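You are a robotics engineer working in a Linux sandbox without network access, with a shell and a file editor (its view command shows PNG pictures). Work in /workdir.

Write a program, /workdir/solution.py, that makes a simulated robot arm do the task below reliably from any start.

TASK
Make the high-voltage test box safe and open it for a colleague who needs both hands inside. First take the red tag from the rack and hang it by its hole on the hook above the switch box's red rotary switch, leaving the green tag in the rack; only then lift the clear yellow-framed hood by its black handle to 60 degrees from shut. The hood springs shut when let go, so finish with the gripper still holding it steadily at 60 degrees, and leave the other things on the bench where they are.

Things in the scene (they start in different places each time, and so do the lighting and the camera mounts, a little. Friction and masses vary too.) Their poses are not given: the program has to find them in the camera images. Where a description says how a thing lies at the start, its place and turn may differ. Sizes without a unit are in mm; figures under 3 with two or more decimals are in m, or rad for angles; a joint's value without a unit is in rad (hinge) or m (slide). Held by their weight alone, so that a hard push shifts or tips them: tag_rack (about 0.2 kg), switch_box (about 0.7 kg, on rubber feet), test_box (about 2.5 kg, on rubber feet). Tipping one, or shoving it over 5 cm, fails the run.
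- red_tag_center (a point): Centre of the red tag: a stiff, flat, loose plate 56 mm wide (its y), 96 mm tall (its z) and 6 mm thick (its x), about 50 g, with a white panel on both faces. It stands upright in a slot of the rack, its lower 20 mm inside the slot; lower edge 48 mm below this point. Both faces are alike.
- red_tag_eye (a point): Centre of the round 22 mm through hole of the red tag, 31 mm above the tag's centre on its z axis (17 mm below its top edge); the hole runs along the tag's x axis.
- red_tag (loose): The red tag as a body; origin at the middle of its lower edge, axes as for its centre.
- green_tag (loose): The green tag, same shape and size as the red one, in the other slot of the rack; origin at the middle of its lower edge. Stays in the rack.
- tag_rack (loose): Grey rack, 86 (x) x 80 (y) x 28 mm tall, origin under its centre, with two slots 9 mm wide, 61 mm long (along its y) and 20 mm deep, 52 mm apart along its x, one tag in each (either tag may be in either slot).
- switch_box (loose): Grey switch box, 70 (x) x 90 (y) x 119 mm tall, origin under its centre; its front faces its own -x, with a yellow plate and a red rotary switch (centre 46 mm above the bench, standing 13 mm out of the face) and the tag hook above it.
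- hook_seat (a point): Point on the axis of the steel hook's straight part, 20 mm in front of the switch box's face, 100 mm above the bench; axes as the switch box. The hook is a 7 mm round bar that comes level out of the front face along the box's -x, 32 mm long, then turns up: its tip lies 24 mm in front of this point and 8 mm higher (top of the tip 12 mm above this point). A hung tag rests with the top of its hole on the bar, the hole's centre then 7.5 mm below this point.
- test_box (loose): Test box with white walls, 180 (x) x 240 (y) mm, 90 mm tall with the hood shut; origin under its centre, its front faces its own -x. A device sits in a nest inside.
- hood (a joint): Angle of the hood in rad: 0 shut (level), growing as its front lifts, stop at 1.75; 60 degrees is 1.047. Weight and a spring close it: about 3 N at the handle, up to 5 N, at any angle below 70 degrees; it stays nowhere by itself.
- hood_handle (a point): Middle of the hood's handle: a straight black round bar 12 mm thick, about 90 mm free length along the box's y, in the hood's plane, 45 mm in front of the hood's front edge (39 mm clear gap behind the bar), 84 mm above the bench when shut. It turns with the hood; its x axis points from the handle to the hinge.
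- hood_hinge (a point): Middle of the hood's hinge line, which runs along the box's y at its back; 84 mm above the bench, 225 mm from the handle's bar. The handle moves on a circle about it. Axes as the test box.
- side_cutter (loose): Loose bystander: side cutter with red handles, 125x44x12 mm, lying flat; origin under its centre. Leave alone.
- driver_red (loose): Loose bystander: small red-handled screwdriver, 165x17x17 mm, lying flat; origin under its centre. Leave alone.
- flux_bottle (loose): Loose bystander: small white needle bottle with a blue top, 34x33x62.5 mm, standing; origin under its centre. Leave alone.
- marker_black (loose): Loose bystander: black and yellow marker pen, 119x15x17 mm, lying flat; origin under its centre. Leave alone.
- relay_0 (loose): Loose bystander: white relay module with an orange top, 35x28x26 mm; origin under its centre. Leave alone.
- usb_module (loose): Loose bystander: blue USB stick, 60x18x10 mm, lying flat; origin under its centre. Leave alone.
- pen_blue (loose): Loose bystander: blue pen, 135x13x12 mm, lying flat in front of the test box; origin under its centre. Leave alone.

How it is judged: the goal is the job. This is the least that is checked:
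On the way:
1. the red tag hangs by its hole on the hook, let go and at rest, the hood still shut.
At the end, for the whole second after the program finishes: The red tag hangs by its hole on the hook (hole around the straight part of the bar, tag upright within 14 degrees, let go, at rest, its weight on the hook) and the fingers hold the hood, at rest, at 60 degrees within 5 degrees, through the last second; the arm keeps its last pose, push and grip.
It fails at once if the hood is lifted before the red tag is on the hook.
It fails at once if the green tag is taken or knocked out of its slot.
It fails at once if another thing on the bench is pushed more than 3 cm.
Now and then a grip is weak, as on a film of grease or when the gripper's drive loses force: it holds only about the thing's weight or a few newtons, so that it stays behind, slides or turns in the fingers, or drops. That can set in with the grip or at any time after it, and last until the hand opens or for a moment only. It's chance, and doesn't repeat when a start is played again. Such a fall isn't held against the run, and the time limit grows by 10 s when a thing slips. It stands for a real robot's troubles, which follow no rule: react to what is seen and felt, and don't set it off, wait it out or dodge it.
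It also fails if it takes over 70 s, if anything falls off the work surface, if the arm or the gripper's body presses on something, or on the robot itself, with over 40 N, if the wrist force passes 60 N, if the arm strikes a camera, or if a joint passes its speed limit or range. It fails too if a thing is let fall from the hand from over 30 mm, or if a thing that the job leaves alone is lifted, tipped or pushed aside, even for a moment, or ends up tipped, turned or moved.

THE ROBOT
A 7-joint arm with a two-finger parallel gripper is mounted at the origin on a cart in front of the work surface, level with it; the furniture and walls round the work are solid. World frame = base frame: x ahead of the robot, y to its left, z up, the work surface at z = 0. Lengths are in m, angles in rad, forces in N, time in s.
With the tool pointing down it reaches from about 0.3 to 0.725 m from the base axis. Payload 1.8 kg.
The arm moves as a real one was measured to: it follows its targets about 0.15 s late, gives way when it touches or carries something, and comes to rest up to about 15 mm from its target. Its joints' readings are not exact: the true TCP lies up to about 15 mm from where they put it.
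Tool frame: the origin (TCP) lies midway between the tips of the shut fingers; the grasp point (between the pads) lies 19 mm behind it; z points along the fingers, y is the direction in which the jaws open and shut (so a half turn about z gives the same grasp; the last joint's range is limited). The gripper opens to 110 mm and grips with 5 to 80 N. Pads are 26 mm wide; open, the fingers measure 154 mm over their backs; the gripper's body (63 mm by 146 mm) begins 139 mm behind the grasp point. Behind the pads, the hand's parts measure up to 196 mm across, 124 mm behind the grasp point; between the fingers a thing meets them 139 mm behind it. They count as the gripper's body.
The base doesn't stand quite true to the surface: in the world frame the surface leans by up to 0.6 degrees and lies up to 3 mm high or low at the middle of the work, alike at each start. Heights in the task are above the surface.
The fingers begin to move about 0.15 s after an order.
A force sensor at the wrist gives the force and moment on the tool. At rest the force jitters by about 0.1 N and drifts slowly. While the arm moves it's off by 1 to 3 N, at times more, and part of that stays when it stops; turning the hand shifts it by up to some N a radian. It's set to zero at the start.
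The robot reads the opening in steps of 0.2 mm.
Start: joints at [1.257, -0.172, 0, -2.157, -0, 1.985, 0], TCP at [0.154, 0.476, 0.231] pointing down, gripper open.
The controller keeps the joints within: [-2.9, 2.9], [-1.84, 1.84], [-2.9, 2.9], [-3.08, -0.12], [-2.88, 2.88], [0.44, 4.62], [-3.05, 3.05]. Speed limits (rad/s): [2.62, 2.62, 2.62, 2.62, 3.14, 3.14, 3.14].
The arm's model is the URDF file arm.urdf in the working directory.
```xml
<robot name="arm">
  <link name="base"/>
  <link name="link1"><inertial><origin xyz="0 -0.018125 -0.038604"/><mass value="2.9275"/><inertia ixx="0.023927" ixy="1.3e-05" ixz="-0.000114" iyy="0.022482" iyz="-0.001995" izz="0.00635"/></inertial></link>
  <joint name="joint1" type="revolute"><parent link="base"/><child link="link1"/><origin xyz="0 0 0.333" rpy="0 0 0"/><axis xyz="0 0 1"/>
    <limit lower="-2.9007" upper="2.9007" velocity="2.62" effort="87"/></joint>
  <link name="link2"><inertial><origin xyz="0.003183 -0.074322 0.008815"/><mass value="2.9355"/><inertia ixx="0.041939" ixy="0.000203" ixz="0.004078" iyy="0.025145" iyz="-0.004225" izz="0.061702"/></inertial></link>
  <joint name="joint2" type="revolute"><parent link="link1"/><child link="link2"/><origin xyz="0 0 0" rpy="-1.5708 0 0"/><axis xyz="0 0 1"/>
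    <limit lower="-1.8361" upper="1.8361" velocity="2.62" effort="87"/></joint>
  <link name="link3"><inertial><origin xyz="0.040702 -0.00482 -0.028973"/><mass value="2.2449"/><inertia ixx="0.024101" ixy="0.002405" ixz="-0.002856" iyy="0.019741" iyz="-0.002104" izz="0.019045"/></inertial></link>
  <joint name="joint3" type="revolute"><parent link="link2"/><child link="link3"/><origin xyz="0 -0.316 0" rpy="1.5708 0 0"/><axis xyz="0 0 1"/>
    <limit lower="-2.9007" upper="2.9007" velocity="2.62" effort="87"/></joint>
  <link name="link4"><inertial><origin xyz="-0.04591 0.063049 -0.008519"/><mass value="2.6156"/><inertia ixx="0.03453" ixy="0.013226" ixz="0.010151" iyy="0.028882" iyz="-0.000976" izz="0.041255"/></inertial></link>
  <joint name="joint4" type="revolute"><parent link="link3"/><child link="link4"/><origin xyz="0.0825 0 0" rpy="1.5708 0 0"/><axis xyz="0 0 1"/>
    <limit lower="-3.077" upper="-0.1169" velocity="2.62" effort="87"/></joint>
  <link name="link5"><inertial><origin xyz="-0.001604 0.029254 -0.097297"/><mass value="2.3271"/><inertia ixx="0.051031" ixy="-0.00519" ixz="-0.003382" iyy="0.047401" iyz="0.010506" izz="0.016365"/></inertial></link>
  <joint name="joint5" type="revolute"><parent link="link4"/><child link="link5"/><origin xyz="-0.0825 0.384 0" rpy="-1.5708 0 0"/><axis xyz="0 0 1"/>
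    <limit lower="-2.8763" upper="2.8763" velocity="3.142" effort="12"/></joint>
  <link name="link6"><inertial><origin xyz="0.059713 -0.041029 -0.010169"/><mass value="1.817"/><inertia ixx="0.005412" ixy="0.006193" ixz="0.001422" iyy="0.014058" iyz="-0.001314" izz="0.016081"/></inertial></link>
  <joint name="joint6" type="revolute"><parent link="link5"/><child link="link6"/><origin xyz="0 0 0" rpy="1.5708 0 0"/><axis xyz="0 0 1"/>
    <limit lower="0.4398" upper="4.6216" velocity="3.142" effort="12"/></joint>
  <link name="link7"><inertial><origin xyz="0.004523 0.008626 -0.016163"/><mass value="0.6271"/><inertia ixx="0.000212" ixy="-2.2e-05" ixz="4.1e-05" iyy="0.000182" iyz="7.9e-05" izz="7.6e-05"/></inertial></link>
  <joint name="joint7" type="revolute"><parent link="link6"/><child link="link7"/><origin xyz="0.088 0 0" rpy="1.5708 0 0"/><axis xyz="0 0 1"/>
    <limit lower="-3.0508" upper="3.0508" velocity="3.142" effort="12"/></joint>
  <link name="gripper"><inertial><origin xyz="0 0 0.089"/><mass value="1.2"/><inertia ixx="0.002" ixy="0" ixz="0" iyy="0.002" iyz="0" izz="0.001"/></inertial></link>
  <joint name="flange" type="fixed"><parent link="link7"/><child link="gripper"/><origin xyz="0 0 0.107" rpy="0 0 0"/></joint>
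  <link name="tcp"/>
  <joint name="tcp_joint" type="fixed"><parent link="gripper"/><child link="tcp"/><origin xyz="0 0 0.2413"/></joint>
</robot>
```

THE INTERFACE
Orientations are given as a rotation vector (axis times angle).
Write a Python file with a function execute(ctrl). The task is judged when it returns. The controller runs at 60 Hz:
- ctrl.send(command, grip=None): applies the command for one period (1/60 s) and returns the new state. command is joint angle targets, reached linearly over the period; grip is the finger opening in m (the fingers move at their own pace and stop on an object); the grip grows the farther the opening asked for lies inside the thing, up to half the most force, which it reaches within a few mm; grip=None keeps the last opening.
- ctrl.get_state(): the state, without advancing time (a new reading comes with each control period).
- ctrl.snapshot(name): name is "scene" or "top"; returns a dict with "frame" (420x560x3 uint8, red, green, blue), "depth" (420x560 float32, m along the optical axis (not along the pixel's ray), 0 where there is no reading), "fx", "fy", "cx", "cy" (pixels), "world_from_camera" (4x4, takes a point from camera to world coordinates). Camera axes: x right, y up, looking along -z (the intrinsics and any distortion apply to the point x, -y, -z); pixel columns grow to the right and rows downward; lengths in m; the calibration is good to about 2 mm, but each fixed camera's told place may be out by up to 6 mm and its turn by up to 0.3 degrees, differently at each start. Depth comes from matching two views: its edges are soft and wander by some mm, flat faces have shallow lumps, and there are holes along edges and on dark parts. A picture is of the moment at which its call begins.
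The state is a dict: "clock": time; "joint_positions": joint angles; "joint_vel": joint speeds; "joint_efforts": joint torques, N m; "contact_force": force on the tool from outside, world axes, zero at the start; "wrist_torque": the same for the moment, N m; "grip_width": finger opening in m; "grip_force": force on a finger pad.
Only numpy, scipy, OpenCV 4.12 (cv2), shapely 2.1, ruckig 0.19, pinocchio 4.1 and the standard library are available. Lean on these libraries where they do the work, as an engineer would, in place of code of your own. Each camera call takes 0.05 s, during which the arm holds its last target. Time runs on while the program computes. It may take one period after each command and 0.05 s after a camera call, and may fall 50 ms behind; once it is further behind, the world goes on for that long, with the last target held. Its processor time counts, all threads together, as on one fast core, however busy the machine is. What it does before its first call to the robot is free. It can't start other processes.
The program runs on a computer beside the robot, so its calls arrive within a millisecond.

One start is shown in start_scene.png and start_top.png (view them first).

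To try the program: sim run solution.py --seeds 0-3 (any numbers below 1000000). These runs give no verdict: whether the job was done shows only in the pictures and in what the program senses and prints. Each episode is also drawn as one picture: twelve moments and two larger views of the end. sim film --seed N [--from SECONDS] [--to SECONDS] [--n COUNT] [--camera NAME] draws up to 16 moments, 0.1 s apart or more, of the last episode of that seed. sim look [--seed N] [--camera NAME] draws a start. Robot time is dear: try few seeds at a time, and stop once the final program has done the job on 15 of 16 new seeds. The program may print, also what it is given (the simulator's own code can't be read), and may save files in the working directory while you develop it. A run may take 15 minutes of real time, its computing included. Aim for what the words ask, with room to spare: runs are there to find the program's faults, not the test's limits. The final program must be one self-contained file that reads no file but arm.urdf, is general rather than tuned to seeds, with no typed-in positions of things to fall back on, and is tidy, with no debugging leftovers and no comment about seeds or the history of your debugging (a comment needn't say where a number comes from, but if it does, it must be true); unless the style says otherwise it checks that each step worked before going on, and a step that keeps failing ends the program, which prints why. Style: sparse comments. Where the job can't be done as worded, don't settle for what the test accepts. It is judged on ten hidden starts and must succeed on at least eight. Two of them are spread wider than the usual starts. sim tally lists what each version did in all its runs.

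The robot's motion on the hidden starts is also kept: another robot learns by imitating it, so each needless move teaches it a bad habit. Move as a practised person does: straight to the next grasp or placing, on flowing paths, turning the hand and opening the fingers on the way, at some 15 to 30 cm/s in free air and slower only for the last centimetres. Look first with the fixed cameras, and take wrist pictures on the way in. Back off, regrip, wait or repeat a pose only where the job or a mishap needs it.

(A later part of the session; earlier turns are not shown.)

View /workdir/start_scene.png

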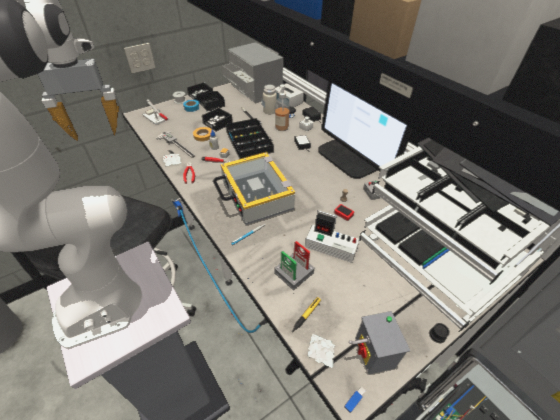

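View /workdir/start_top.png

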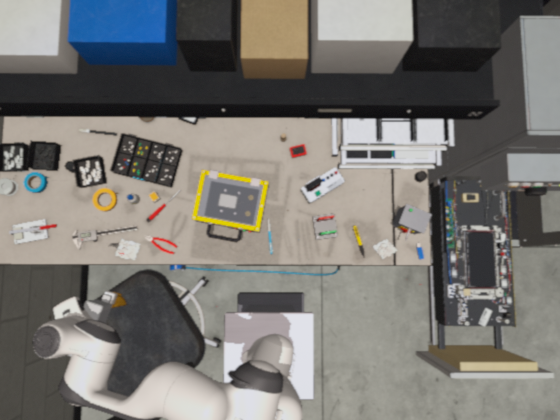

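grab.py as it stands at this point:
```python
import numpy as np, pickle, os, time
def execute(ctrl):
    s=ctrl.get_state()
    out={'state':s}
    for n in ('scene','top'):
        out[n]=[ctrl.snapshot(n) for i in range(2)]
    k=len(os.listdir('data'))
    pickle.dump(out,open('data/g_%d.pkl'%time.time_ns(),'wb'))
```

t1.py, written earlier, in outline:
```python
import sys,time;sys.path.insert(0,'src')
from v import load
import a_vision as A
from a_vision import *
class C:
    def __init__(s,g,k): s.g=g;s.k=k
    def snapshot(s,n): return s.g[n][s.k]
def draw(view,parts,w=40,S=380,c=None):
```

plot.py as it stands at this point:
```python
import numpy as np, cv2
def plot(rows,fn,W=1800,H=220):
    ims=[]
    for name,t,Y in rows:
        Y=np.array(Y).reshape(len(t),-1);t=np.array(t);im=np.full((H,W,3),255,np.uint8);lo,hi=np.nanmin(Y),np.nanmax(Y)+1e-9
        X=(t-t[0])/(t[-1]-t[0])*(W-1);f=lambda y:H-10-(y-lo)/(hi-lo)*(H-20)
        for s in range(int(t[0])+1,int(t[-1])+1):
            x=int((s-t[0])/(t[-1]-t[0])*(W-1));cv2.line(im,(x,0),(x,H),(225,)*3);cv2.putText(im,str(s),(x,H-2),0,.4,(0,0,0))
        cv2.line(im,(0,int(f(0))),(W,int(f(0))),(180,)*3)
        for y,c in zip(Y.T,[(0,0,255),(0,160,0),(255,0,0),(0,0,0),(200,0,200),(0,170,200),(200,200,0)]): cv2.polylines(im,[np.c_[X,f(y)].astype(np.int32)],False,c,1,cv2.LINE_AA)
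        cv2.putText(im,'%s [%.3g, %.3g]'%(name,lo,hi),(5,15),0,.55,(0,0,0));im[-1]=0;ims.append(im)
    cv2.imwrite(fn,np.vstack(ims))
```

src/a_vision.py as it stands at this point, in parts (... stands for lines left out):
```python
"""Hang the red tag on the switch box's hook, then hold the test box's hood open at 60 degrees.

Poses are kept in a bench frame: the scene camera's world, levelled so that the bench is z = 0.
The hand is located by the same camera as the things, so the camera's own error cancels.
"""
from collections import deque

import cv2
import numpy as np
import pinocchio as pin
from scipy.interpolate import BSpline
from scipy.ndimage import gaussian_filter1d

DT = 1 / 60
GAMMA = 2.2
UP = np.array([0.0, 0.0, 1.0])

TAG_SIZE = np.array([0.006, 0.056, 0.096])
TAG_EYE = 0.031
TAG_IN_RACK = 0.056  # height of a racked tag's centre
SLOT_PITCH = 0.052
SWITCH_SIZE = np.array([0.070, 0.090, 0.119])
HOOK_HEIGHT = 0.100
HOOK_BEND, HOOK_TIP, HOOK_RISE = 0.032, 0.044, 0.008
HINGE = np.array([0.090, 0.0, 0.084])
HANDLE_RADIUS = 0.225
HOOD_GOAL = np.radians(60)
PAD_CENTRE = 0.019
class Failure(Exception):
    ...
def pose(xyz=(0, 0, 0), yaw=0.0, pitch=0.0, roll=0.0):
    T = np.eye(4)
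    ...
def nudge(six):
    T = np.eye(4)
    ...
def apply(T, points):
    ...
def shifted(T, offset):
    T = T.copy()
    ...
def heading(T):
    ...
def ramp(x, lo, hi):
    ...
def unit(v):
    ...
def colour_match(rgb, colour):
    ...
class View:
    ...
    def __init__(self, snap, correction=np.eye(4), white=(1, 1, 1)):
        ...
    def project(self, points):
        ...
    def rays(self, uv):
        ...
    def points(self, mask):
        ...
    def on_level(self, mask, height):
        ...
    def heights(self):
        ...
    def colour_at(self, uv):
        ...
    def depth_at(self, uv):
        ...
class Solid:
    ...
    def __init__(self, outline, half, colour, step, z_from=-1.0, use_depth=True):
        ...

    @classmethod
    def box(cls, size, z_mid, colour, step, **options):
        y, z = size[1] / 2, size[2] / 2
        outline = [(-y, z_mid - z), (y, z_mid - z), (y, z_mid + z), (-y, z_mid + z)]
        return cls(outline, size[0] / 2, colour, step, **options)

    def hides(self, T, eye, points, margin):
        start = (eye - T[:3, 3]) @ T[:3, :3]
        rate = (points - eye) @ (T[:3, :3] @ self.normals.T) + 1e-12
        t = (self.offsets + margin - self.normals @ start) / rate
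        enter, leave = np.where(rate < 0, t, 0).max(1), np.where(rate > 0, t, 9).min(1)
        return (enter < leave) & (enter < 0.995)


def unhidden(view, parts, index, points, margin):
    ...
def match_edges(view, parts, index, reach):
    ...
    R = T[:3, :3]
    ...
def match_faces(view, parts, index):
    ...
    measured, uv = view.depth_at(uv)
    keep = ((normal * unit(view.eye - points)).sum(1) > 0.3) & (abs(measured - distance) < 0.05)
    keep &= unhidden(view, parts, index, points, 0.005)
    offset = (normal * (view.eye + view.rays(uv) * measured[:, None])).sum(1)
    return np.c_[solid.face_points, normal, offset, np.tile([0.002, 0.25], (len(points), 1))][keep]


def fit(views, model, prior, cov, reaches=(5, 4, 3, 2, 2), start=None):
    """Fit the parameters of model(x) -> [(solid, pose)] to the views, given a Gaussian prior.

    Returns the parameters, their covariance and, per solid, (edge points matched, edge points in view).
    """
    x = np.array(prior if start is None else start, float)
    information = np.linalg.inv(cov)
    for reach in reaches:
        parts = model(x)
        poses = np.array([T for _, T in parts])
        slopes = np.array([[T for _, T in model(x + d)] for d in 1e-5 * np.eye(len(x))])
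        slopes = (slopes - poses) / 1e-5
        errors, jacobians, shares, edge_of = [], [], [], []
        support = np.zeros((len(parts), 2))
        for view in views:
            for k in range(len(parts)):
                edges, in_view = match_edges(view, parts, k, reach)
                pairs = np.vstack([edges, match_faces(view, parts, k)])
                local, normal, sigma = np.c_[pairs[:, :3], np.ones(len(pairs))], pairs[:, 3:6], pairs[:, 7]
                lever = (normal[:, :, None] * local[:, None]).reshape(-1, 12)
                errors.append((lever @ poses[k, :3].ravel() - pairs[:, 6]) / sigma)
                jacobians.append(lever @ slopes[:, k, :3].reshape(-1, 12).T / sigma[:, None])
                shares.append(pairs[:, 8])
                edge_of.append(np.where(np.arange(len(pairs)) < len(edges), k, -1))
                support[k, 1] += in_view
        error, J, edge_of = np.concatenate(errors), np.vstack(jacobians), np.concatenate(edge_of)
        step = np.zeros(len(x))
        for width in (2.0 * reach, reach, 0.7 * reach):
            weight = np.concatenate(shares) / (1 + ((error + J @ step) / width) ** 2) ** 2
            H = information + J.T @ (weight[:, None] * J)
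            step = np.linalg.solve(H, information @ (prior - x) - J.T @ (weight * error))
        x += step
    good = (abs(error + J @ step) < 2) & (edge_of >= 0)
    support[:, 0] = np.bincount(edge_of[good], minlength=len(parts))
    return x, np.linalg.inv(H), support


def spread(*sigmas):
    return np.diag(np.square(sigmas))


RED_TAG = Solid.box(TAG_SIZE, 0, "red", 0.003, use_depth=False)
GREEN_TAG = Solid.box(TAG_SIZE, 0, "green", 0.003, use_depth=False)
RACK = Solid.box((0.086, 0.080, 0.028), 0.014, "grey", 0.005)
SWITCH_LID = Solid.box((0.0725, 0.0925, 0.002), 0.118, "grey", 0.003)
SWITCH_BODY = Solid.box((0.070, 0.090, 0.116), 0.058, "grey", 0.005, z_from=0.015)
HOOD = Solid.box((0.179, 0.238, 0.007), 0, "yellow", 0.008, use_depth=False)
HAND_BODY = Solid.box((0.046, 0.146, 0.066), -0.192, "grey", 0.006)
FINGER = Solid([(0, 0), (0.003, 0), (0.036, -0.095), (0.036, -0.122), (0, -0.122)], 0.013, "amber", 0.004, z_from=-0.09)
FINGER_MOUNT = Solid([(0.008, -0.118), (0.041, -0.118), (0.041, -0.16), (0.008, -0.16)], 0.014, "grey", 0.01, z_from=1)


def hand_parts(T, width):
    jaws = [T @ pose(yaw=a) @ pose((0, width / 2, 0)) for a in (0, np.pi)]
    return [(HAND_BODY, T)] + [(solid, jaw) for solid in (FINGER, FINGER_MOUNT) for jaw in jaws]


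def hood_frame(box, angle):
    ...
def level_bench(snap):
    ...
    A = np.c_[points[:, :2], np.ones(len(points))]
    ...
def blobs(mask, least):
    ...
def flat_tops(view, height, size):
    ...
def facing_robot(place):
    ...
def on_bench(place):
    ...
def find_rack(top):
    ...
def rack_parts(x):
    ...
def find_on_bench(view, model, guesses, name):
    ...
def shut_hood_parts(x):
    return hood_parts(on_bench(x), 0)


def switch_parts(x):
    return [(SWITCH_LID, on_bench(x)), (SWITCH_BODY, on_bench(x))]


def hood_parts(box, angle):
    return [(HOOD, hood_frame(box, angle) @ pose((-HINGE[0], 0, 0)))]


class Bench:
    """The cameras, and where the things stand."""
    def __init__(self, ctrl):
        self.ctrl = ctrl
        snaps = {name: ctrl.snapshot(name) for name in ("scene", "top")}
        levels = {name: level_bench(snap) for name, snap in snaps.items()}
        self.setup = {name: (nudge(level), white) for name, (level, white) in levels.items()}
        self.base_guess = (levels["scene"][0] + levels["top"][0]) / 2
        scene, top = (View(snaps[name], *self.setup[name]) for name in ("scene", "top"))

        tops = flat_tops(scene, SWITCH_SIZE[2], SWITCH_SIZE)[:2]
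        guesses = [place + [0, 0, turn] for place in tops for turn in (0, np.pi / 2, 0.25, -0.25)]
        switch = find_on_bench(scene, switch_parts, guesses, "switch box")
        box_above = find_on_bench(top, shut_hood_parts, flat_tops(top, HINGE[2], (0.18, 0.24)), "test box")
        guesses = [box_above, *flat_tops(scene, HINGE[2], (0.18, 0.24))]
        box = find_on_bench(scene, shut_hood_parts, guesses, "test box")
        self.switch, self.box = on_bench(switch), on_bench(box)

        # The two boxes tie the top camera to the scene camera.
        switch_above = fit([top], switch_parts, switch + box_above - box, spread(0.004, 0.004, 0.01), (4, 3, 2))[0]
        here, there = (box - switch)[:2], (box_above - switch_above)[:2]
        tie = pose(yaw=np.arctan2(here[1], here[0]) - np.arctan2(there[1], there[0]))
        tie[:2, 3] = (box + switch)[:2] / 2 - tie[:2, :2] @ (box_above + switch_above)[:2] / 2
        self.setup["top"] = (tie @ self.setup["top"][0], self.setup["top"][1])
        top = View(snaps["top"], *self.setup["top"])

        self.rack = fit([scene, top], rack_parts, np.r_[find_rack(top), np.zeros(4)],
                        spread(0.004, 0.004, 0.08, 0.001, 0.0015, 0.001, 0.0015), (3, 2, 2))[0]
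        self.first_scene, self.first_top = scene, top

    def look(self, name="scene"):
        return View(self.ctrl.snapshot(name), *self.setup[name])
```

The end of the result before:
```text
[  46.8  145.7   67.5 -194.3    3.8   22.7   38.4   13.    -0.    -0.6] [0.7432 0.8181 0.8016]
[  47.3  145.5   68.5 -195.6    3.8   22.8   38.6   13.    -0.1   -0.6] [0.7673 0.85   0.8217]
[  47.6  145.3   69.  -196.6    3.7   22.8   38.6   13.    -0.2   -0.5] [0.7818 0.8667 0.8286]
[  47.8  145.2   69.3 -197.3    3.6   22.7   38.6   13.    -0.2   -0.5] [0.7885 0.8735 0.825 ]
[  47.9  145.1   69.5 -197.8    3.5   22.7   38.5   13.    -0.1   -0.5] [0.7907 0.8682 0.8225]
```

```bash
cd /workdir; sed -i 's/range(5):/range(8):/; s/^p=np.array.*/p=np.array([.048,.1451,.0695,-.198,.0035,.0227,.0385,.013,0,0])/' t4.py; export OMP_NUM_THREADS=1 OPENBLAS_NUM_THREADS=1; python t4.py | tail -2; sed -i 's/range(2)/range(1)/' grab.py; sim run grab.py --seeds 20-49 | grep -c ran; cat > t5.py <<'E'
from t1 import *
import shapely as sh, glob
im=np.full((1000,1000,3),255,np.uint8);px=lambda p:(np.c_[500-p[:,1]*2500,300-p[:,0]*2500]).astype(np.int32)
rect=lambda T,a,b:apply(T,np.array([[a,b,0],[a,-b,0],[-a,-b,0],[-a,b,0]])/2)[:,:2]
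Z=[]
for i in range(len(glob.glob('data/g_*'))):
    try: b=Bench(C(load(i),0))
    except Failure as e: print(i,e);continue
    I=np.linalg.inv(b.switch);p=rack_parts(b.rack)
    g=rect(I@p[1][1],.006,.056);r=rect(I@p[2][1],.086,.08);hand=sh.box(-.105,-.044,-.04,.044)
    d=hand.distance(sh.Polygon(g));d2=sh.box(-.095,-.028,-.04,.028).distance(sh.Polygon(r))
    d3=sh.Polygon(rect(I@p[0][1],.026,.14)).distance(sh.box(-.036,-.046,.036,.046).union(sh.box(-.083,-.004,0,.004)))
    Z.append([*b.switch[:2,3],heading(b.switch),*b.box[:2,3],heading(b.box),*facing_robot(b.rack)])
    if min(d,d2,d3)<.025: print(i,round(d*1000),round(d2*1000),round(d3*1000))
    cv2.polylines(im,[px(g)],True,(0,150,0),2);cv2.polylines(im,[px(r)],True,(190,190,190))
print(np.min(Z,0),np.max(Z,0))
cv2.polylines(im,[px(rect(np.eye(4),.07,.09)),px(np.array([[-.035,0],[-.079,0]])),px(rect(pose((-.092,0,0)),.026,.088))],True,(255,0,0),2);cv2.imwrite('a.png',im)
E
python t5.py
```

View /workdir/a.png

```text
[  48.   144.9   69.8 -198.8    3.3   22.5   38.3   13.    -0.1   -0.6] [0.79   0.8649 0.818 ]
[  48.   144.9   69.8 -198.9    3.3   22.5   38.3   13.    -0.1   -0.6] [0.7871 0.8649 0.8157]
30
2 56 57 20
6 0 0 35
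8 22 27 17
11 5 10 48
14 7 0 57
16 11 4 62
20 24 17 12
21 50 52 10
29 56 3 22
31 7 2 65
34 18 20 9
35 11 15 59
38 12 12 85
43 76 21 27
[ 0.4522 -0.5063 -0.7463  0.5041  0.0452 -0.4929  0.3958 -0.3118 -0.6831] [ 0.5976 -0.281  -0.2668  0.6277  0.2156  0.5415  0.543  -0.0282  0.8073]
```

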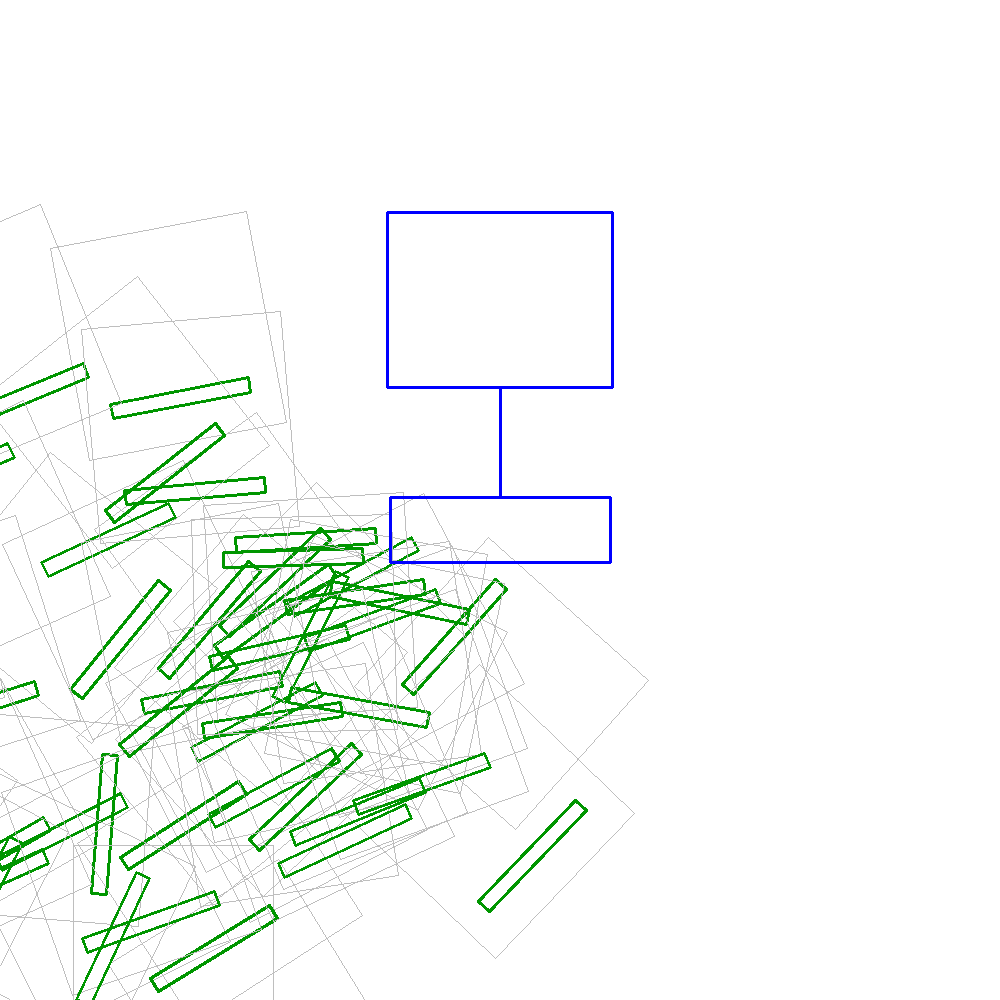

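```bash
cd /workdir; python - <<'E'
s=open('src/a_vision.py').read()
s=s.replace('''from scipy.interpolate import BSpline
from scipy.ndimage import gaussian_filter1d
''','''import ruckig
import shapely
''')
a=s.index("HAND_BODY = ");b=s.index("def hand_parts")
s=s[:a]+'''HAND_BODY = Solid.box((0.048, 0.145, 0.070), -0.199, "grey", 0.006)
FINGER = Solid([(0, -0.0005), (0.0033, -0.0005), (0.0225, -0.04), (0.0385, -0.085), (0.0385, -0.122), (0, -0.122)],
               0.013, "amber", 0.004, z_from=-0.08)
FINGER_MOUNT = Solid([(0.008, -0.118), (0.043, -0.118), (0.043, -0.164), (0.008, -0.164)], 0.014, "grey", 0.01, z_from=1)
HALF_TURN = pose(yaw=np.pi)


'''+s[b:]
s=s.replace("jaws = [T @ pose(yaw=a) @ pose((0, width / 2, 0)) for a in (0, np.pi)]","jaws = [shifted(side, side[:3, 1] * width / 2) for side in (T, T @ HALF_TURN)]")
s=s.replace('''def fit(views, model, prior, cov, reaches=(5, 4, 3, 2, 2), start=None):
    """Fit the parameters of model(x) -> [(solid, pose)] to the views, given a Gaussian prior.

    Returns''','''def fit_steps(views, model, prior, cov, reaches, start=None):
    """Fit the parameters of model(x) -> [(solid, pose)] to the views, given a Gaussian prior.

    A generator, so that the work can be spread over control periods.
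    Returns''')
s=s.replace('''            for k in range(len(parts)):
                edges,''','''            for k, (solid, _) in enumerate(parts):
                if not len(solid.edge_points):
                    continue
                yield
                edges,''')
s=s.replace('''def spread(''','''def finish(steps):
    try:
        while True:
            next(steps)
    except StopIteration as done:
        return done.value


def fit(*args):
    return finish(fit_steps(*args))


def spread(''')
a=s.index("        self.rack = fit([scene, top]");b=s.index("        self.first_scene")
s=s[:a]+'''        loose = spread(0.004, 0.004, 0.08, 0.001, 0.001, 0.001, 0.001)
        rack = fit([scene, top], rack_parts, np.r_[find_rack(top), np.zeros(4)], loose, (3, 2))[0]
        self.rack = fit([scene], rack_parts, np.r_[rack[:3], np.zeros(4)], loose, (2, 2))[0]
'''+s[b:]
s=s.replace('''def hood_parts(''','''def tag_patches():
    """Rows of (point, normal, area) over the red parts of the tag: rim, head and border."""
    t, w, h = TAG_SIZE / 2
    rows = []
    for side in (-1, 1):
        rows += [(0, side * w, z, 0, side, 0, 24e-6) for z in np.arange(-h + 0.002, h, 0.004)]
        rows += [(0, y, side * h, 0, 0, side, 24e-6) for y in np.arange(-w + 0.002, w, 0.004)]
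        for y in np.linspace(-0.025, 0.025, 9):
            for z in np.linspace(-0.045, 0.045, 16):
                if (z > 0.015 and np.hypot(y, z - TAG_EYE) > 0.015) or abs(y) > 0.024 or z < -0.044:
                    rows.append((side * t, y, z, side, 0, 0, 36e-6))
    return np.array(rows)


TAG_PATCHES = tag_patches()


def red_cover(view, tags, screens=()):
    """For each pose of the tag: the pixels of it that should show red, and how many of those do."""
    tags = np.asarray(tags)
    turned = tags[:, :3, :3].transpose(0, 2, 1)
    points = TAG_PATCHES[:, :3] @ turned + tags[:, None, :3, 3]
    facing = ((TAG_PATCHES[:, 3:6] @ turned) * unit(view.eye - points)).sum(2)
    which, patch = np.nonzero(facing > 0)
    points = points[which, patch]
    uv, distance = view.project(points)
    measured, _ = view.depth_at(uv)
    seen = ((measured == 0) | (measured > distance - 0.05)) & unhidden(view, screens, None, points, 0.001)
    pixels = seen * facing[which, patch] * TAG_PATCHES[patch, 6] * (view.focal[0] / distance) ** 2
    padded = np.resize(uv, (len(uv) // 1000 + 1, 1000, 2))
    red = colour_match(view.colour_at(padded).reshape(-1, 3)[:len(uv)], "red")
    return np.bincount(which, pixels, len(tags)), np.bincount(which, pixels * red, len(tags))


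def hood_parts(''')
open('src/a_vision.py','w').write(s)
E
cat > src/b_arm.py <<'E'


class Leg:
    """One jerk-limited stretch of motion along path(s), s from 0 to 1. Overlapping legs add up."""

    def __init__(self, path, length, speed, accel, start_time):
        self.path, self.length, self.start_time = path, max(length, 1e-4), start_time
        self.origin = path(0.0)
        plan = ruckig.InputParameter(1)
        plan.current_position, plan.target_position = [0.0], [self.length]
        plan.max_velocity, plan.max_acceleration, plan.max_jerk = [speed], [accel], [6 * accel]
        self.profile = ruckig.Trajectory(1)
        ruckig.Ruckig(1).calculate(plan, self.profile)

    def progress(self, now):
        if now - self.start_time >= self.profile.duration:
            return 1.0
        return self.profile.at_time(now - self.start_time)[0][0] / self.length

    def add_to(self, T, now):
        here, T = self.path(self.progress(now)), T.copy()
        T[:3, :3] = here[:3, :3] @ self.origin[:3, :3].T @ T[:3, :3]
        T[:3, 3] += here[:3, 3] - self.origin[:3, 3]
        return T


class Arm:
    """Follows tool paths in the bench frame, making up for the servo's lag, sag and friction."""

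    # The servo as identified from logged joint efforts.
    JOINT_STIFFNESS = np.diag([40.0, 30, 50, 25, 35, 25, 10])
    JOINT_DAMPING = np.diag([4.0, 6, 5, 5, 3, 2, 1])
    FLANGE_STIFFNESS = np.diag([750.0] * 3 + [15.0] * 3)
    FLANGE_DAMPING = np.diag([37.0] * 3 + [2.0] * 3)
    FRICTION = np.array([0.75, 1.2, 0.7, 1.0, 0.75, 0.9, 0.48])
    SAG_FORCE = 3.0
    DELAY = 0.07
    LOWER = np.array([-2.9, -1.84, -2.9, -3.08, -2.88, 0.44, -3.05]) + 0.06
    UPPER = np.array([2.9, 1.84, 2.9, -0.12, 2.88, 4.62, 3.05]) - 0.06

    def __init__(self, ctrl, model):
        self.ctrl, self.model, self.data = ctrl, model, model.createData()
        self.tcp, self.flange = model.getFrameId("tcp"), model.getFrameId("gripper")
        self.state = ctrl.get_state()
        self.grip = None
        self.job = None

    def start(self, calibration):
        """calibration: the base's pose in the bench frame (6) and the joint readings' offsets (7)."""
        self.calibration, self.eased = calibration, calibration.copy()
        self.state = self.ctrl.get_state()
        self.now = self.state["clock"]
        self.q, self.velocity, self.integral = self.state["joint_positions"].copy(), np.zeros(7), np.zeros(7)
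        self.sent = deque([(self.now, self.q)], 12)
        self.forces = deque([self.state["contact_force"]], 12)
        self.anchor, self.legs = self.hand(), []
        self.goal = self.anchor

    def forward(self, q, calibration):
        pin.framesForwardKinematics(self.model, self.data, q + calibration[6:])
        return nudge(calibration[:6]) @ self.data.oMf[self.tcp].homogeneous

    def jacobian(self, q, frame):
        return pin.computeFrameJacobian(self.model, self.data, q, frame, pin.LOCAL_WORLD_ALIGNED)

    def inverse(self, T, q, calibration, rounds=2):
        for _ in range(rounds):
            here = self.forward(q, calibration)
            error = np.r_[T[:3, 3] - here[:3, 3], pin.log3(T[:3, :3] @ here[:3, :3].T)]
            J = self.jacobian(q, self.tcp)
            J_inv = J.T @ np.linalg.inv(J @ J.T + 1e-4 * np.eye(6))
            elbow_up = np.array([0, 0, -0.01 * q[2], 0, 0, 0, 0])
            q = np.clip(q + J_inv @ (error - J @ elbow_up) + elbow_up, self.LOWER, self.UPPER)
        return q

    def hand(self):
        return self.forward(self.state["joint_positions"], self.calibration)

    def force(self, periods=3):
        return np.mean(list(self.forces)[-periods:], 0)

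    @property
    def width(self):
        return self.state["grip_width"]

    def target(self):
        while self.legs and self.legs[0].progress(self.now) == 1:
            self.anchor = self.legs.pop(0).add_to(self.anchor, self.now)
        T = self.anchor
        for leg in self.legs:
            T = leg.add_to(T, self.now)
        return T

    def tick(self):
        self.state = self.ctrl.get_state()
        dt = max(self.state["clock"] + DT - self.now, DT)
        self.now += dt
        self.eased += 0.1 * (self.calibration - self.eased)
        q = self.inverse(self.target(), self.q, self.eased)
        q = self.q + (q - self.q) / max(1, abs(q - self.q).max() / (2.0 * dt))
        velocity = (q - self.q) / dt
        accel = np.clip((velocity - self.velocity) / dt, -4, 4)
        self.q, self.velocity = q, velocity
        self.sent.append((self.now, q))

        times, history = map(np.array, zip(*self.sent))
        due = np.array([np.interp(self.state["clock"] - self.DELAY, times, joint) for joint in history.T])
        error = due - self.state["joint_positions"]
        J = self.jacobian(q, self.flange)
        stiffness = self.JOINT_STIFFNESS + J.T @ self.FLANGE_STIFFNESS @ J
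        damping = self.JOINT_DAMPING + J.T @ self.FLANGE_DAMPING @ J
        self.integral = np.clip(self.integral + 2.0 * DT * stiffness @ error, -3 * self.FRICTION, 3 * self.FRICTION)
        torque = (pin.crba(self.model, self.data, q) @ accel + damping @ velocity + self.SAG_FORCE * J[2]
                  + 0.85 * self.FRICTION * np.tanh((velocity + 2.0 * error) / 0.012) + self.integral)
        command = np.clip(q + np.linalg.solve(stiffness, torque), self.LOWER - 0.04, self.UPPER + 0.04)
        self.state = self.ctrl.send(command, self.grip)
        self.forces.append(self.state["contact_force"])
        if self.job is not None and next(self.job, "done") == "done":
            self.job = None

    def follow(self, path, length, speed, accel=0.7, blend=0.0, until=None):
        """Start a leg and run until no more than `blend` of it is left. False if `until` cut it short."""
        self.legs.append(Leg(path, length, speed, accel, self.now))
        self.goal = path(1.0)
        return self.run(blend, until)

    def run(self, blend=0.0, until=None):
        while self.legs and (1 - self.legs[-1].progress(self.now)) * self.legs[-1].length > blend:
            self.tick()
            if until and until():
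                return False
        return True

    def move(self, goal, speed=0.28, accel=0.7, blend=0.0, until=None):
        start = self.goal
        shift, turn = goal[:3, 3] - start[:3, 3], pin.log3(goal[:3, :3] @ start[:3, :3].T)

        def path(s):
            T = shifted(start, s * shift)
            T[:3, :3] = pin.exp3(s * turn) @ start[:3, :3]
            return T

        length = max(np.linalg.norm(shift), 0.2 * np.linalg.norm(turn))
        return self.follow(path, length, speed, accel, blend, until)

    def halt(self):
        """Drop the planned motion and brake smoothly."""
        T, velocity = self.target(), self.jacobian(self.q, self.tcp)[:3] @ self.velocity
        self.anchor, self.legs = T, []
        speed = np.linalg.norm(velocity)
        if speed > 0.06:
            for share in np.linspace(1, 0, int(speed / 1.5 / DT) + 2):
                self.anchor = shifted(self.anchor, share * velocity * DT)
                self.tick()
        self.goal = self.anchor

    def give_way(self, offset):
        self.anchor, self.goal = shifted(self.anchor, offset), shifted(self.goal, offset)

    def wait(self, seconds, until=None):
        end = self.now + seconds
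        while self.now < end and not (until and until()):
            self.tick()

    def finish_job(self):
        self.wait(3.0, lambda: self.job is None)
E
cat > src/c_task.py <<'E'


class Slipped(Exception):
    """The thing is no longer properly in the fingers."""


class Task:
    GRIP_DEPTH = 0.046  # fingertips below the tag's top edge
    TAG_OPENING = 0.076
    BAR_OPENING = 0.036
    BAR_DEPTH = 0.022  # handle's bar behind the fingertips
    CLEAR_HEIGHT = 0.145

    def __init__(self, ctrl, model):
        self.ctrl = ctrl
        self.arm = Arm(ctrl, model)
        self.bench = Bench(ctrl)
        self.tag_in_hand = None
        self.tag_lost = False
        self.cov = spread(*[0.005] * 3, *[0.004] * 3, *[0.008] * 7)
        self.arm.calibration = np.r_[self.bench.base_guess, np.zeros(7)]
        finish(self.locate_hand(self.bench.first_scene, self.arm.state, (7, 5, 3, 2)))
        self.arm.start(self.arm.calibration)

    def locate_hand(self, view, state, reaches):
        """Update the arm's calibration, and the held tag's place in the fingers, from a picture."""
        q, width = state["joint_positions"], state["grip_width"]
        drift = spread(*[0.001] * 3, *[0.0005] * 3, *[0.002] * 7)
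        x, cov, support = yield from fit_steps([view], lambda x: hand_parts(self.arm.forward(q, x), width),
                                               self.arm.calibration, self.cov + drift, reaches)
        if support[:, 0].sum() > max(25, 0.35 * support[:, 1].sum()):
            self.arm.calibration, self.cov = x, cov
        if self.tag_in_hand is not None:
            yield from self.locate_held_tag(view, self.arm.forward(q, self.arm.calibration), width)

    def locate_held_tag(self, view, hand, width):
        screens = hand_parts(hand, width)
        held = self.tag_in_hand
        pivot = np.array([held[0, 3], 0, -PAD_CENTRE])

        def tag_at(x):
            return hand @ pose(pivot + [x[0], 0, x[1]], pitch=x[2]) @ pose(-pivot) @ held

        guesses, scores = [], []
        for turn in (0, -0.12, 0.12, -0.25, 0.25, -0.45, 0.45):
            row = [(0, slide, turn) for slide in (0, 0.004, 0.008, 0.013, 0.018, 0.024, 0.03, 0.037)]
            expected, red = red_cover(view, [tag_at(x) for x in row], screens)
            guesses += row
            scores += list(red - 0.4 * expected)
            yield
        best = np.argmax(scores)
        if scores[best] < scores[0] + max(2.5, 0.15 * scores[best]):
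            best = 0
        solids = [(Solid.screen(solid), T) for solid, T in screens]
        x = (yield from fit_steps([view], lambda x: [(RED_TAG, tag_at(x))] + solids, guesses[best],
                                  spread(0.002, 0.003 if best else 0.0015, 0.05), (3, 2)))[0]
        self.tag_in_hand = np.linalg.inv(hand) @ tag_at(x)

    def glance(self):
        """Take a picture of the hand and work it out while the arm moves on."""
        self.arm.finish_job()
        state = self.ctrl.get_state()
        view = self.bench.look()
        self.arm.job = self.locate_hand(view, state, (4, 2, 2))
        return view

    def close(self, opening):
        arm = self.arm
        arm.grip = opening
        arm.wait(0.8, lambda: arm.state["grip_force"] > 20 or arm.width < opening + 0.002)
        arm.wait(0.05)

    def release(self, opening):
        self.tag_in_hand = None
        self.arm.grip = opening
        self.arm.wait(0.7, lambda: self.arm.width > opening - 0.004)

    def approach(self, grasp, opening, height):
        """Swing over to the grasp, checking the hand's true place on the way, and come down onto it."""
        arm = self.arm
        arm.grip = opening
        back = -grasp[:3, 2]
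        above = shifted(grasp, back * (height - grasp[2, 3]) / back[2])
        arm.move(above, blend=0.03)
        self.glance()
        arm.run(0.015)
        arm.move(grasp, speed=0.16, accel=0.4, blend=0.012)
        arm.finish_job()

    def take_from_rack(self, tag):
        arm = self.arm
        tag = on_bench([*tag[:2, 3], heading(tag)]) @ pose((0, 0, tag[2, 3]))
        if np.cos(heading(tag) - heading(self.bench.switch)) < 0:
            tag = tag @ HALF_TURN
        grasp = tag @ pose((0, 0, TAG_SIZE[2] / 2 - self.GRIP_DEPTH), roll=np.pi)
        self.approach(grasp, self.TAG_OPENING, self.CLEAR_HEIGHT)
        arm.run()
        self.close(0.044)
        if abs(arm.width - TAG_SIZE[1]) > 0.007:
            raise Slipped("the fingers missed the tag")
        self.tag_in_hand = np.linalg.inv(arm.hand()) @ tag
        self.tag_in_hand[:3, :3] = pose(roll=np.pi)[:3, :3]
        self.tag_in_hand[1, 3] = 0

    def tag_gone(self):
        return self.arm.width < 0.048

    def hand_for_eye(self, out, height, yaw=0.0, aside=0.0):
        """The hand's pose that holds the tag upright with its hole this far out from the switch box's face."""
        eye = self.bench.switch @ pose((-SWITCH_SIZE[0] / 2 - out, aside, height), yaw)
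        return eye @ pose((0, 0, -TAG_EYE)) @ np.linalg.inv(self.tag_in_hand)

    def plan_entry(self):
        """Stand-off and turn of the tag before the hook's tip that keep clear of the rack and the green tag."""
        def footprint(T, x, y):
            return shapely.Polygon(apply(T, np.array([[x, y, 0], [x, -y, 0], [-x, -y, 0], [-x, y, 0]]) / 2)[:, :2])

        _, (_, green), (_, rack) = rack_parts(self.bench.rack)
        green, rack = footprint(green, *TAG_SIZE[:2]), footprint(rack, 0.086, 0.080)
        options = []
        for out in (0.058, 0.055):
            for yaw in np.arange(-4, 5) * 0.11:
                at = self.bench.switch @ pose((-SWITCH_SIZE[0] / 2 - out, 0, 0), yaw)
                room = min(footprint(at, 0.026, 0.086).distance(green),
                           footprint(at, *TAG_SIZE[:2]).distance(rack) + 0.003, 0.008)
                options.append((room - 0.006 * abs(yaw) + 0.3 * out, out, yaw))
        return max(options)[1:]

    def carry_to_hook(self, out, yaw):
        arm = self.arm
        lift = self.CLEAR_HEIGHT - 0.015 + TAG_SIZE[2] / 2 - (arm.goal @ self.tag_in_hand)[2, 3]
        ok = arm.move(shifted(arm.goal, UP * lift), speed=0.22, accel=0.6, blend=0.022, until=self.tag_gone)
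        if ok:
            self.glance()
            over = self.hand_for_eye(out + 0.002, self.CLEAR_HEIGHT - 0.015 + TAG_SIZE[2] / 2 + TAG_EYE, yaw)
            ok = arm.move(over, accel=0.6, blend=0.008, until=self.tag_gone)
        if ok:
            self.glance()
            ok = arm.move(self.hand_for_eye(out, HOOK_HEIGHT + HOOK_RISE, yaw), speed=0.16, accel=0.4,
                          until=self.tag_gone)
        if not ok:
            raise Slipped("the tag slipped out of the fingers")

    def thread(self, out, yaw, aside, higher):
        """Slide the hole over the hook and let the tag down on it. False if it met the hook's tip or no hook."""
        arm = self.arm
        inward = self.bench.switch[:3, 0]
        entry = self.hand_for_eye(out, HOOK_HEIGHT + HOOK_RISE + higher, yaw, aside)
        if np.linalg.norm(entry[:3, 3] - arm.goal[:3, 3]) > 0.003:
            arm.move(entry, speed=0.08, accel=0.4)
            arm.wait(0.15)
        rest = arm.force(8)

        def blocked():
            return (rest - arm.force()) @ inward > 1.6 or self.tag_gone()

        way = [(HOOK_TIP - 0.001, HOOK_RISE - 0.001, 0.7 * yaw), (HOOK_BEND - 0.002, 0.001, 0.3 * yaw), (0.023, -0.001, 0)]
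        for at, rise, turn in way:
            goal = self.hand_for_eye(at, HOOK_HEIGHT + rise + higher, turn, aside)
            if not arm.move(goal, speed=0.04, accel=0.25, blend=0.004, until=blocked):
                arm.halt()
                return False
        seat = self.hand_for_eye(0.023, HOOK_HEIGHT - 0.016 + min(higher, 0), 0, aside)
        no_hook = arm.move(seat, speed=0.025, accel=0.2, until=lambda: (arm.force() - rest)[2] > 1.3)
        arm.halt()
        return not no_hook

    def hang(self):
        arm = self.arm
        out, yaw = self.plan_entry()
        self.carry_to_hook(out, yaw)
        for aside, higher in ((0, 0), (0, 0), (0, 0.006), (0.006, 0), (-0.006, 0), (0, -0.006)):
            self.glance()
            arm.finish_job()
            if self.tag_gone():
                raise Slipped("the tag slipped out of the fingers")
            if self.thread(out, yaw, aside, higher):
                self.release(0.070)
                return
            print("The tag did not go over the hook; trying again.")
            arm.move(self.hand_for_eye(HOOK_BEND, HOOK_HEIGHT + higher, 0, aside), speed=0.05, blend=0.003)
            arm.move(self.hand_for_eye(out, HOOK_HEIGHT + HOOK_RISE + higher, yaw, aside), speed=0.05)
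        raise Failure("the tag will not go over the hook")

    def hanging(self, view):
        def hung(x):
            eye = self.bench.switch @ pose((-SWITCH_SIZE[0] / 2 - x[0], 0, HOOK_HEIGHT - 0.0075), x[1])
            return eye @ pose((0, 0, -TAG_EYE))

        options = [hung((out, yaw)) for out in np.arange(0.014, 0.034, 0.003) for yaw in (-0.25, 0, 0.25)]
        expected, red = red_cover(view, options, switch_parts([*self.bench.switch[:2, 3], heading(self.bench.switch)]))
        return (red / np.maximum(expected, 30)).max() > 0.6

    def bar_grasp(self, angle, side):
        """The hand's pose on the handle. The bar turns in the fingers, and the hand leans away from the shelf."""
        bar = apply(hood_frame(self.bench.box, angle), [-HANDLE_RADIUS, 0, 0])
        lean = pose(bar, heading(self.bench.box), pitch=-0.2 * angle)
        return lean @ pose(yaw=side * np.pi / 2, roll=np.pi) @ pose((0, 0, self.BAR_DEPTH))

    def swing_hood(self, start, end, side, speed):
        arm = self.arm
        rest = self.rest_force

        def comply():
            radial = unit(arm.hand()[:3, 3] - arm.hand()[:3, 2] * self.BAR_DEPTH - apply(self.bench.box, HINGE))
            for axis in (radial, self.bench.box[:3, 1]):
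                push = (arm.force() - rest) @ axis
                arm.give_way(axis * (push - np.clip(push, -2.5, 2.5)) * 0.003 * DT)
            return arm.width < 0.005

        offset = arm.goal[:3, 3] - self.bar_grasp(start, side)[:3, 3]
        held = arm.follow(lambda s: shifted(self.bar_grasp(start + s * (end - start), side), offset),
                          abs(end - start) * HANDLE_RADIUS, speed, 0.3, until=comply)
        arm.wait(0.25, comply)
        if not held or arm.width < 0.005:
            raise Slipped("the handle slipped out of the fingers")

    def hood_angle(self, view, guess):
        near = np.zeros(view.depth.shape, bool)
        uv = view.project(np.vstack([apply(hood_parts(self.bench.box, a)[0][1], HOOD.corners) for a in (0, 0.6, 1.3)]))[0]
        (u0, v0), (u1, v1) = np.maximum(uv.min(0), 0).astype(int), uv.max(0).astype(int)
        near[v0:v1, u0:u1] = colour_match(view.rgb[v0:v1, u0:u1], "yellow") > 0.7
        p = apply(np.linalg.inv(hood_frame(self.bench.box, 0)), view.points(near))
        radius = np.hypot(p[:, 0], p[:, 2])
        p = p[(abs(abs(p[:, 1]) - 0.114) < 0.015) & (radius > 0.06) & (radius < 0.19) & (p[:, 2] > -0.02)]
        if len(p) < 15:
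            return None
        rough = np.median(np.arctan2(p[:, 2], -p[:, 0]))
        x, _, support = fit([view], lambda x: hood_parts(self.bench.box, x[0]), [rough], spread(0.05), (3, 2))
        return x[0] if support[0, 0] > 15 else rough

    def open_hood(self, side):
        arm = self.arm
        arm.run()
        arm.wait(0.08)
        self.rest_force = arm.force(5)
        self.close(0.0)
        if not 0.005 < arm.width < 0.02:
            raise Slipped("the fingers missed the handle")
        self.swing_hood(0, HOOD_GOAL, side, 0.16)
        self.angle = self.hood_angle(self.bench.look(), HOOD_GOAL)
        print("hood", np.degrees(self.angle))

    def run(self):
        arm = self.arm
        self.take_from_rack(rack_parts(self.bench.rack)[0][1])
        self.hang()
        arm.move(shifted(arm.goal, UP * (self.CLEAR_HEIGHT + 0.01 - arm.goal[2, 3])), speed=0.22, blend=0.03)
        side = 1
        grasp = self.bar_grasp(0, side)
        self.approach(grasp, self.BAR_OPENING, self.CLEAR_HEIGHT)
        print("hanging", self.hanging(self.bench.look()))
        self.open_hood(side)


def execute(ctrl):
    model = pin.buildModelFromUrdf("arm.urdf")
    try:
        Task(ctrl, model).run()
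    except (Failure, Slipped) as error:
        print(f"Stopped: {error}.")
E
python - <<'E'
s=open('/workdir/src/a_vision.py').read()
s=s.replace('''    def hides(self''','''    def screen(self):
        """The same shape, only hiding things and not itself matched to the picture."""
        plain = copy(self)
        plain.edge_points = self.edge_points[:0]
        return plain

    def hides(self''').replace("from collections import deque\n","from collections import deque\nfrom copy import copy\n")
open('/workdir/src/a_vision.py','w').write(s)
E
cat > src/z_debug.py <<'E'


import pickle as _p, time as _t, traceback as _tb
_execute = execute
def execute(ctrl):
    L = {'log': [], 'shots': [], 'ev': []}; TT = []
    class Wrap:
        def get_state(s): return ctrl.get_state()
        def send(s, c, g=None):
            r = ctrl.send(c, g); a = TT[0].arm
            L['log'].append((np.array(c), r, a.q.copy(), a.calibration.copy(), g)); return r
        def snapshot(s, n):
            st = ctrl.get_state(); r = ctrl.snapshot(n); t = TT[0]
            L['shots'].append((n, st, r)); return r
    oi, ol = Task.__init__, Task.locate_hand
    def init(s, *a): TT.append(s); oi(s, *a)
    def loc(s, view, state, *a):
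        q = state['joint_positions']; b = s.arm.forward(q, s.arm.calibration)
        yield from ol(s, view, state, *a)
        T = s.arm.forward(q, s.arm.calibration); h = s.tag_in_hand
        L['ev'].append((state['clock'], T, state['grip_width'], None if h is None else h.copy()))
        print('t%.1f' % state['clock'], 'dhand', ((T - b)[:3, 3] * 1000).round(1), '' if h is None else ('tag', (h[:3, 3] * 1000).round(1).tolist(), round(float(h[0, 2]), 2)))
    Task.__init__, Task.locate_hand = init, loc
    if 'HOOKS' in globals(): HOOKS(TT, ctrl)
    try: _execute(Wrap())
    except Exception: print(_tb.format_exc())
    b = TT[0].bench
    L['bench'] = dict(switch=b.switch, box=b.box, rack=b.rack, setup=b.setup)
    fn = 'data/r_%d.pkl' % (_t.time_ns() // 10**6 % 10**9); print(fn, 'end %.1f' % ctrl.get_state()['clock'])
    _p.dump(L, open(fn, 'wb'))
E
cat > mk.sh <<'E'
cat src/a_vision.py src/b_arm.py src/c_task.py > solution.py; cat solution.py src/z_debug.py > dbg.py
E
cat > an.py <<'E'
import sys,pickle,glob
from solution import *
import solution as S
from plot import plot
sys.path.insert(0,'src')
from t1 import draw
np.set_printoptions(precision=2,suppress=True,linewidth=200)
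model=pin.buildModelFromUrdf('arm.urdf')
class C:
    def get_state(s): return None
arm=Arm(C(),model)
def get(k): return pickle.load(open(glob.glob('data/r_*%s.pkl'%k)[0],'rb'))
if __name__=='__main__':
    L=get(sys.argv[1]);log=L['log']
    if len(sys.argv)>2: log=[l for l in log if float(sys.argv[2])<l[1]['clock']<float(sys.argv[3])]
    G=lambda k:np.array([l[1][k] for l in log]);t=G('clock');q=G('joint_positions')
    qr=np.array([l[2] for l in log]);qd=np.array([np.interp(t-.07,t,x) for x in qr.T]).T
    P=np.array([arm.forward(a,l[3])[:3,3] for a,l in zip(q,log)]);Pd=np.array([arm.forward(a,l[3])[:3,3] for a,l in zip(qd,log)])
    V=np.array([arm.jacobian(a,arm.tcp)[:3]@b for a,b in zip(q,G('joint_vel'))])
    print('gaps',[(round(a,2),round(d,2)) for a,d in zip(t.tolist(),np.diff(t).tolist()) if d>.02])
    plot([('qerr',t,q-qd),('qv',t,G('joint_vel')),('v',t,np.c_[V,np.linalg.norm(V,axis=1)]),('z',t,P[:,2]),('perr',t,(P-Pd)*1000),('F',t,G('contact_force')),('w',t,np.c_[G('grip_width'),G('grip_force')/400])],'a.png',H=190)
    ims=[]
    for n,st,sn in L['shots']:
        if n!='scene': continue
        v=View(sn,*L['bench']['setup'][n]);e=[e for e in L['ev'] if abs(e[0]-st['clock'])<.02]
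        if e:
            _,T,w,h=e[0];im=draw(v,hand_parts(T,w)+([] if h is None else [(RED_TAG,T@h)]),50,400,v.project(T[:3,3]+[0,0,.06])[0].round())
        else: im=cv2.resize(v.rgb[100:420,150:470,::-1].clip(0,255).astype(np.uint8),(400,400))
        cv2.putText(im,'%.1f'%st['clock'],(5,20),0,.7,(0,255,255),2);ims.append(im)
    ims+=[ims[0]*0]*(-len(ims)%4);cv2.imwrite('b.png',np.vstack([np.hstack(ims[i:i+4]) for i in range(0,len(ims),4)]))
E
sh mk.sh; sim run dbg.py --seeds 0
```

```text
seed 0: ran (18.4 s)
  peaks (forces smoothed over 0.04 s; joint_speed as a share of its limit): {'wrist_N': 8.15, 'joint_speed': 0.28}
  printed:
    t0.0 dhand [-6.7 -0.9 -1.2] 
    t3.4 dhand [-10.6   3.8   1.2] 
    t5.6 dhand [ 0.7  1.3 -1.9] ('tag', [1.2, -0.0, 0.6], -0.0)
    t6.6 dhand [-0.3  0.1  0.3] ('tag', [1.3, 0.0, 0.7], -0.01)
    t7.8 dhand [-0.8  0.4  0.5] ('tag', [2.1, 0.0, 0.5], -0.0)
    t13.0 dhand [ 1.6  1.1 -0.1] 
    hanging True
    hood 60.48292463170243
    data/r_218361764.pkl end 17.1
seed 0 drawn, picture: /workdir/pics/film_53_0.png
1 run
```

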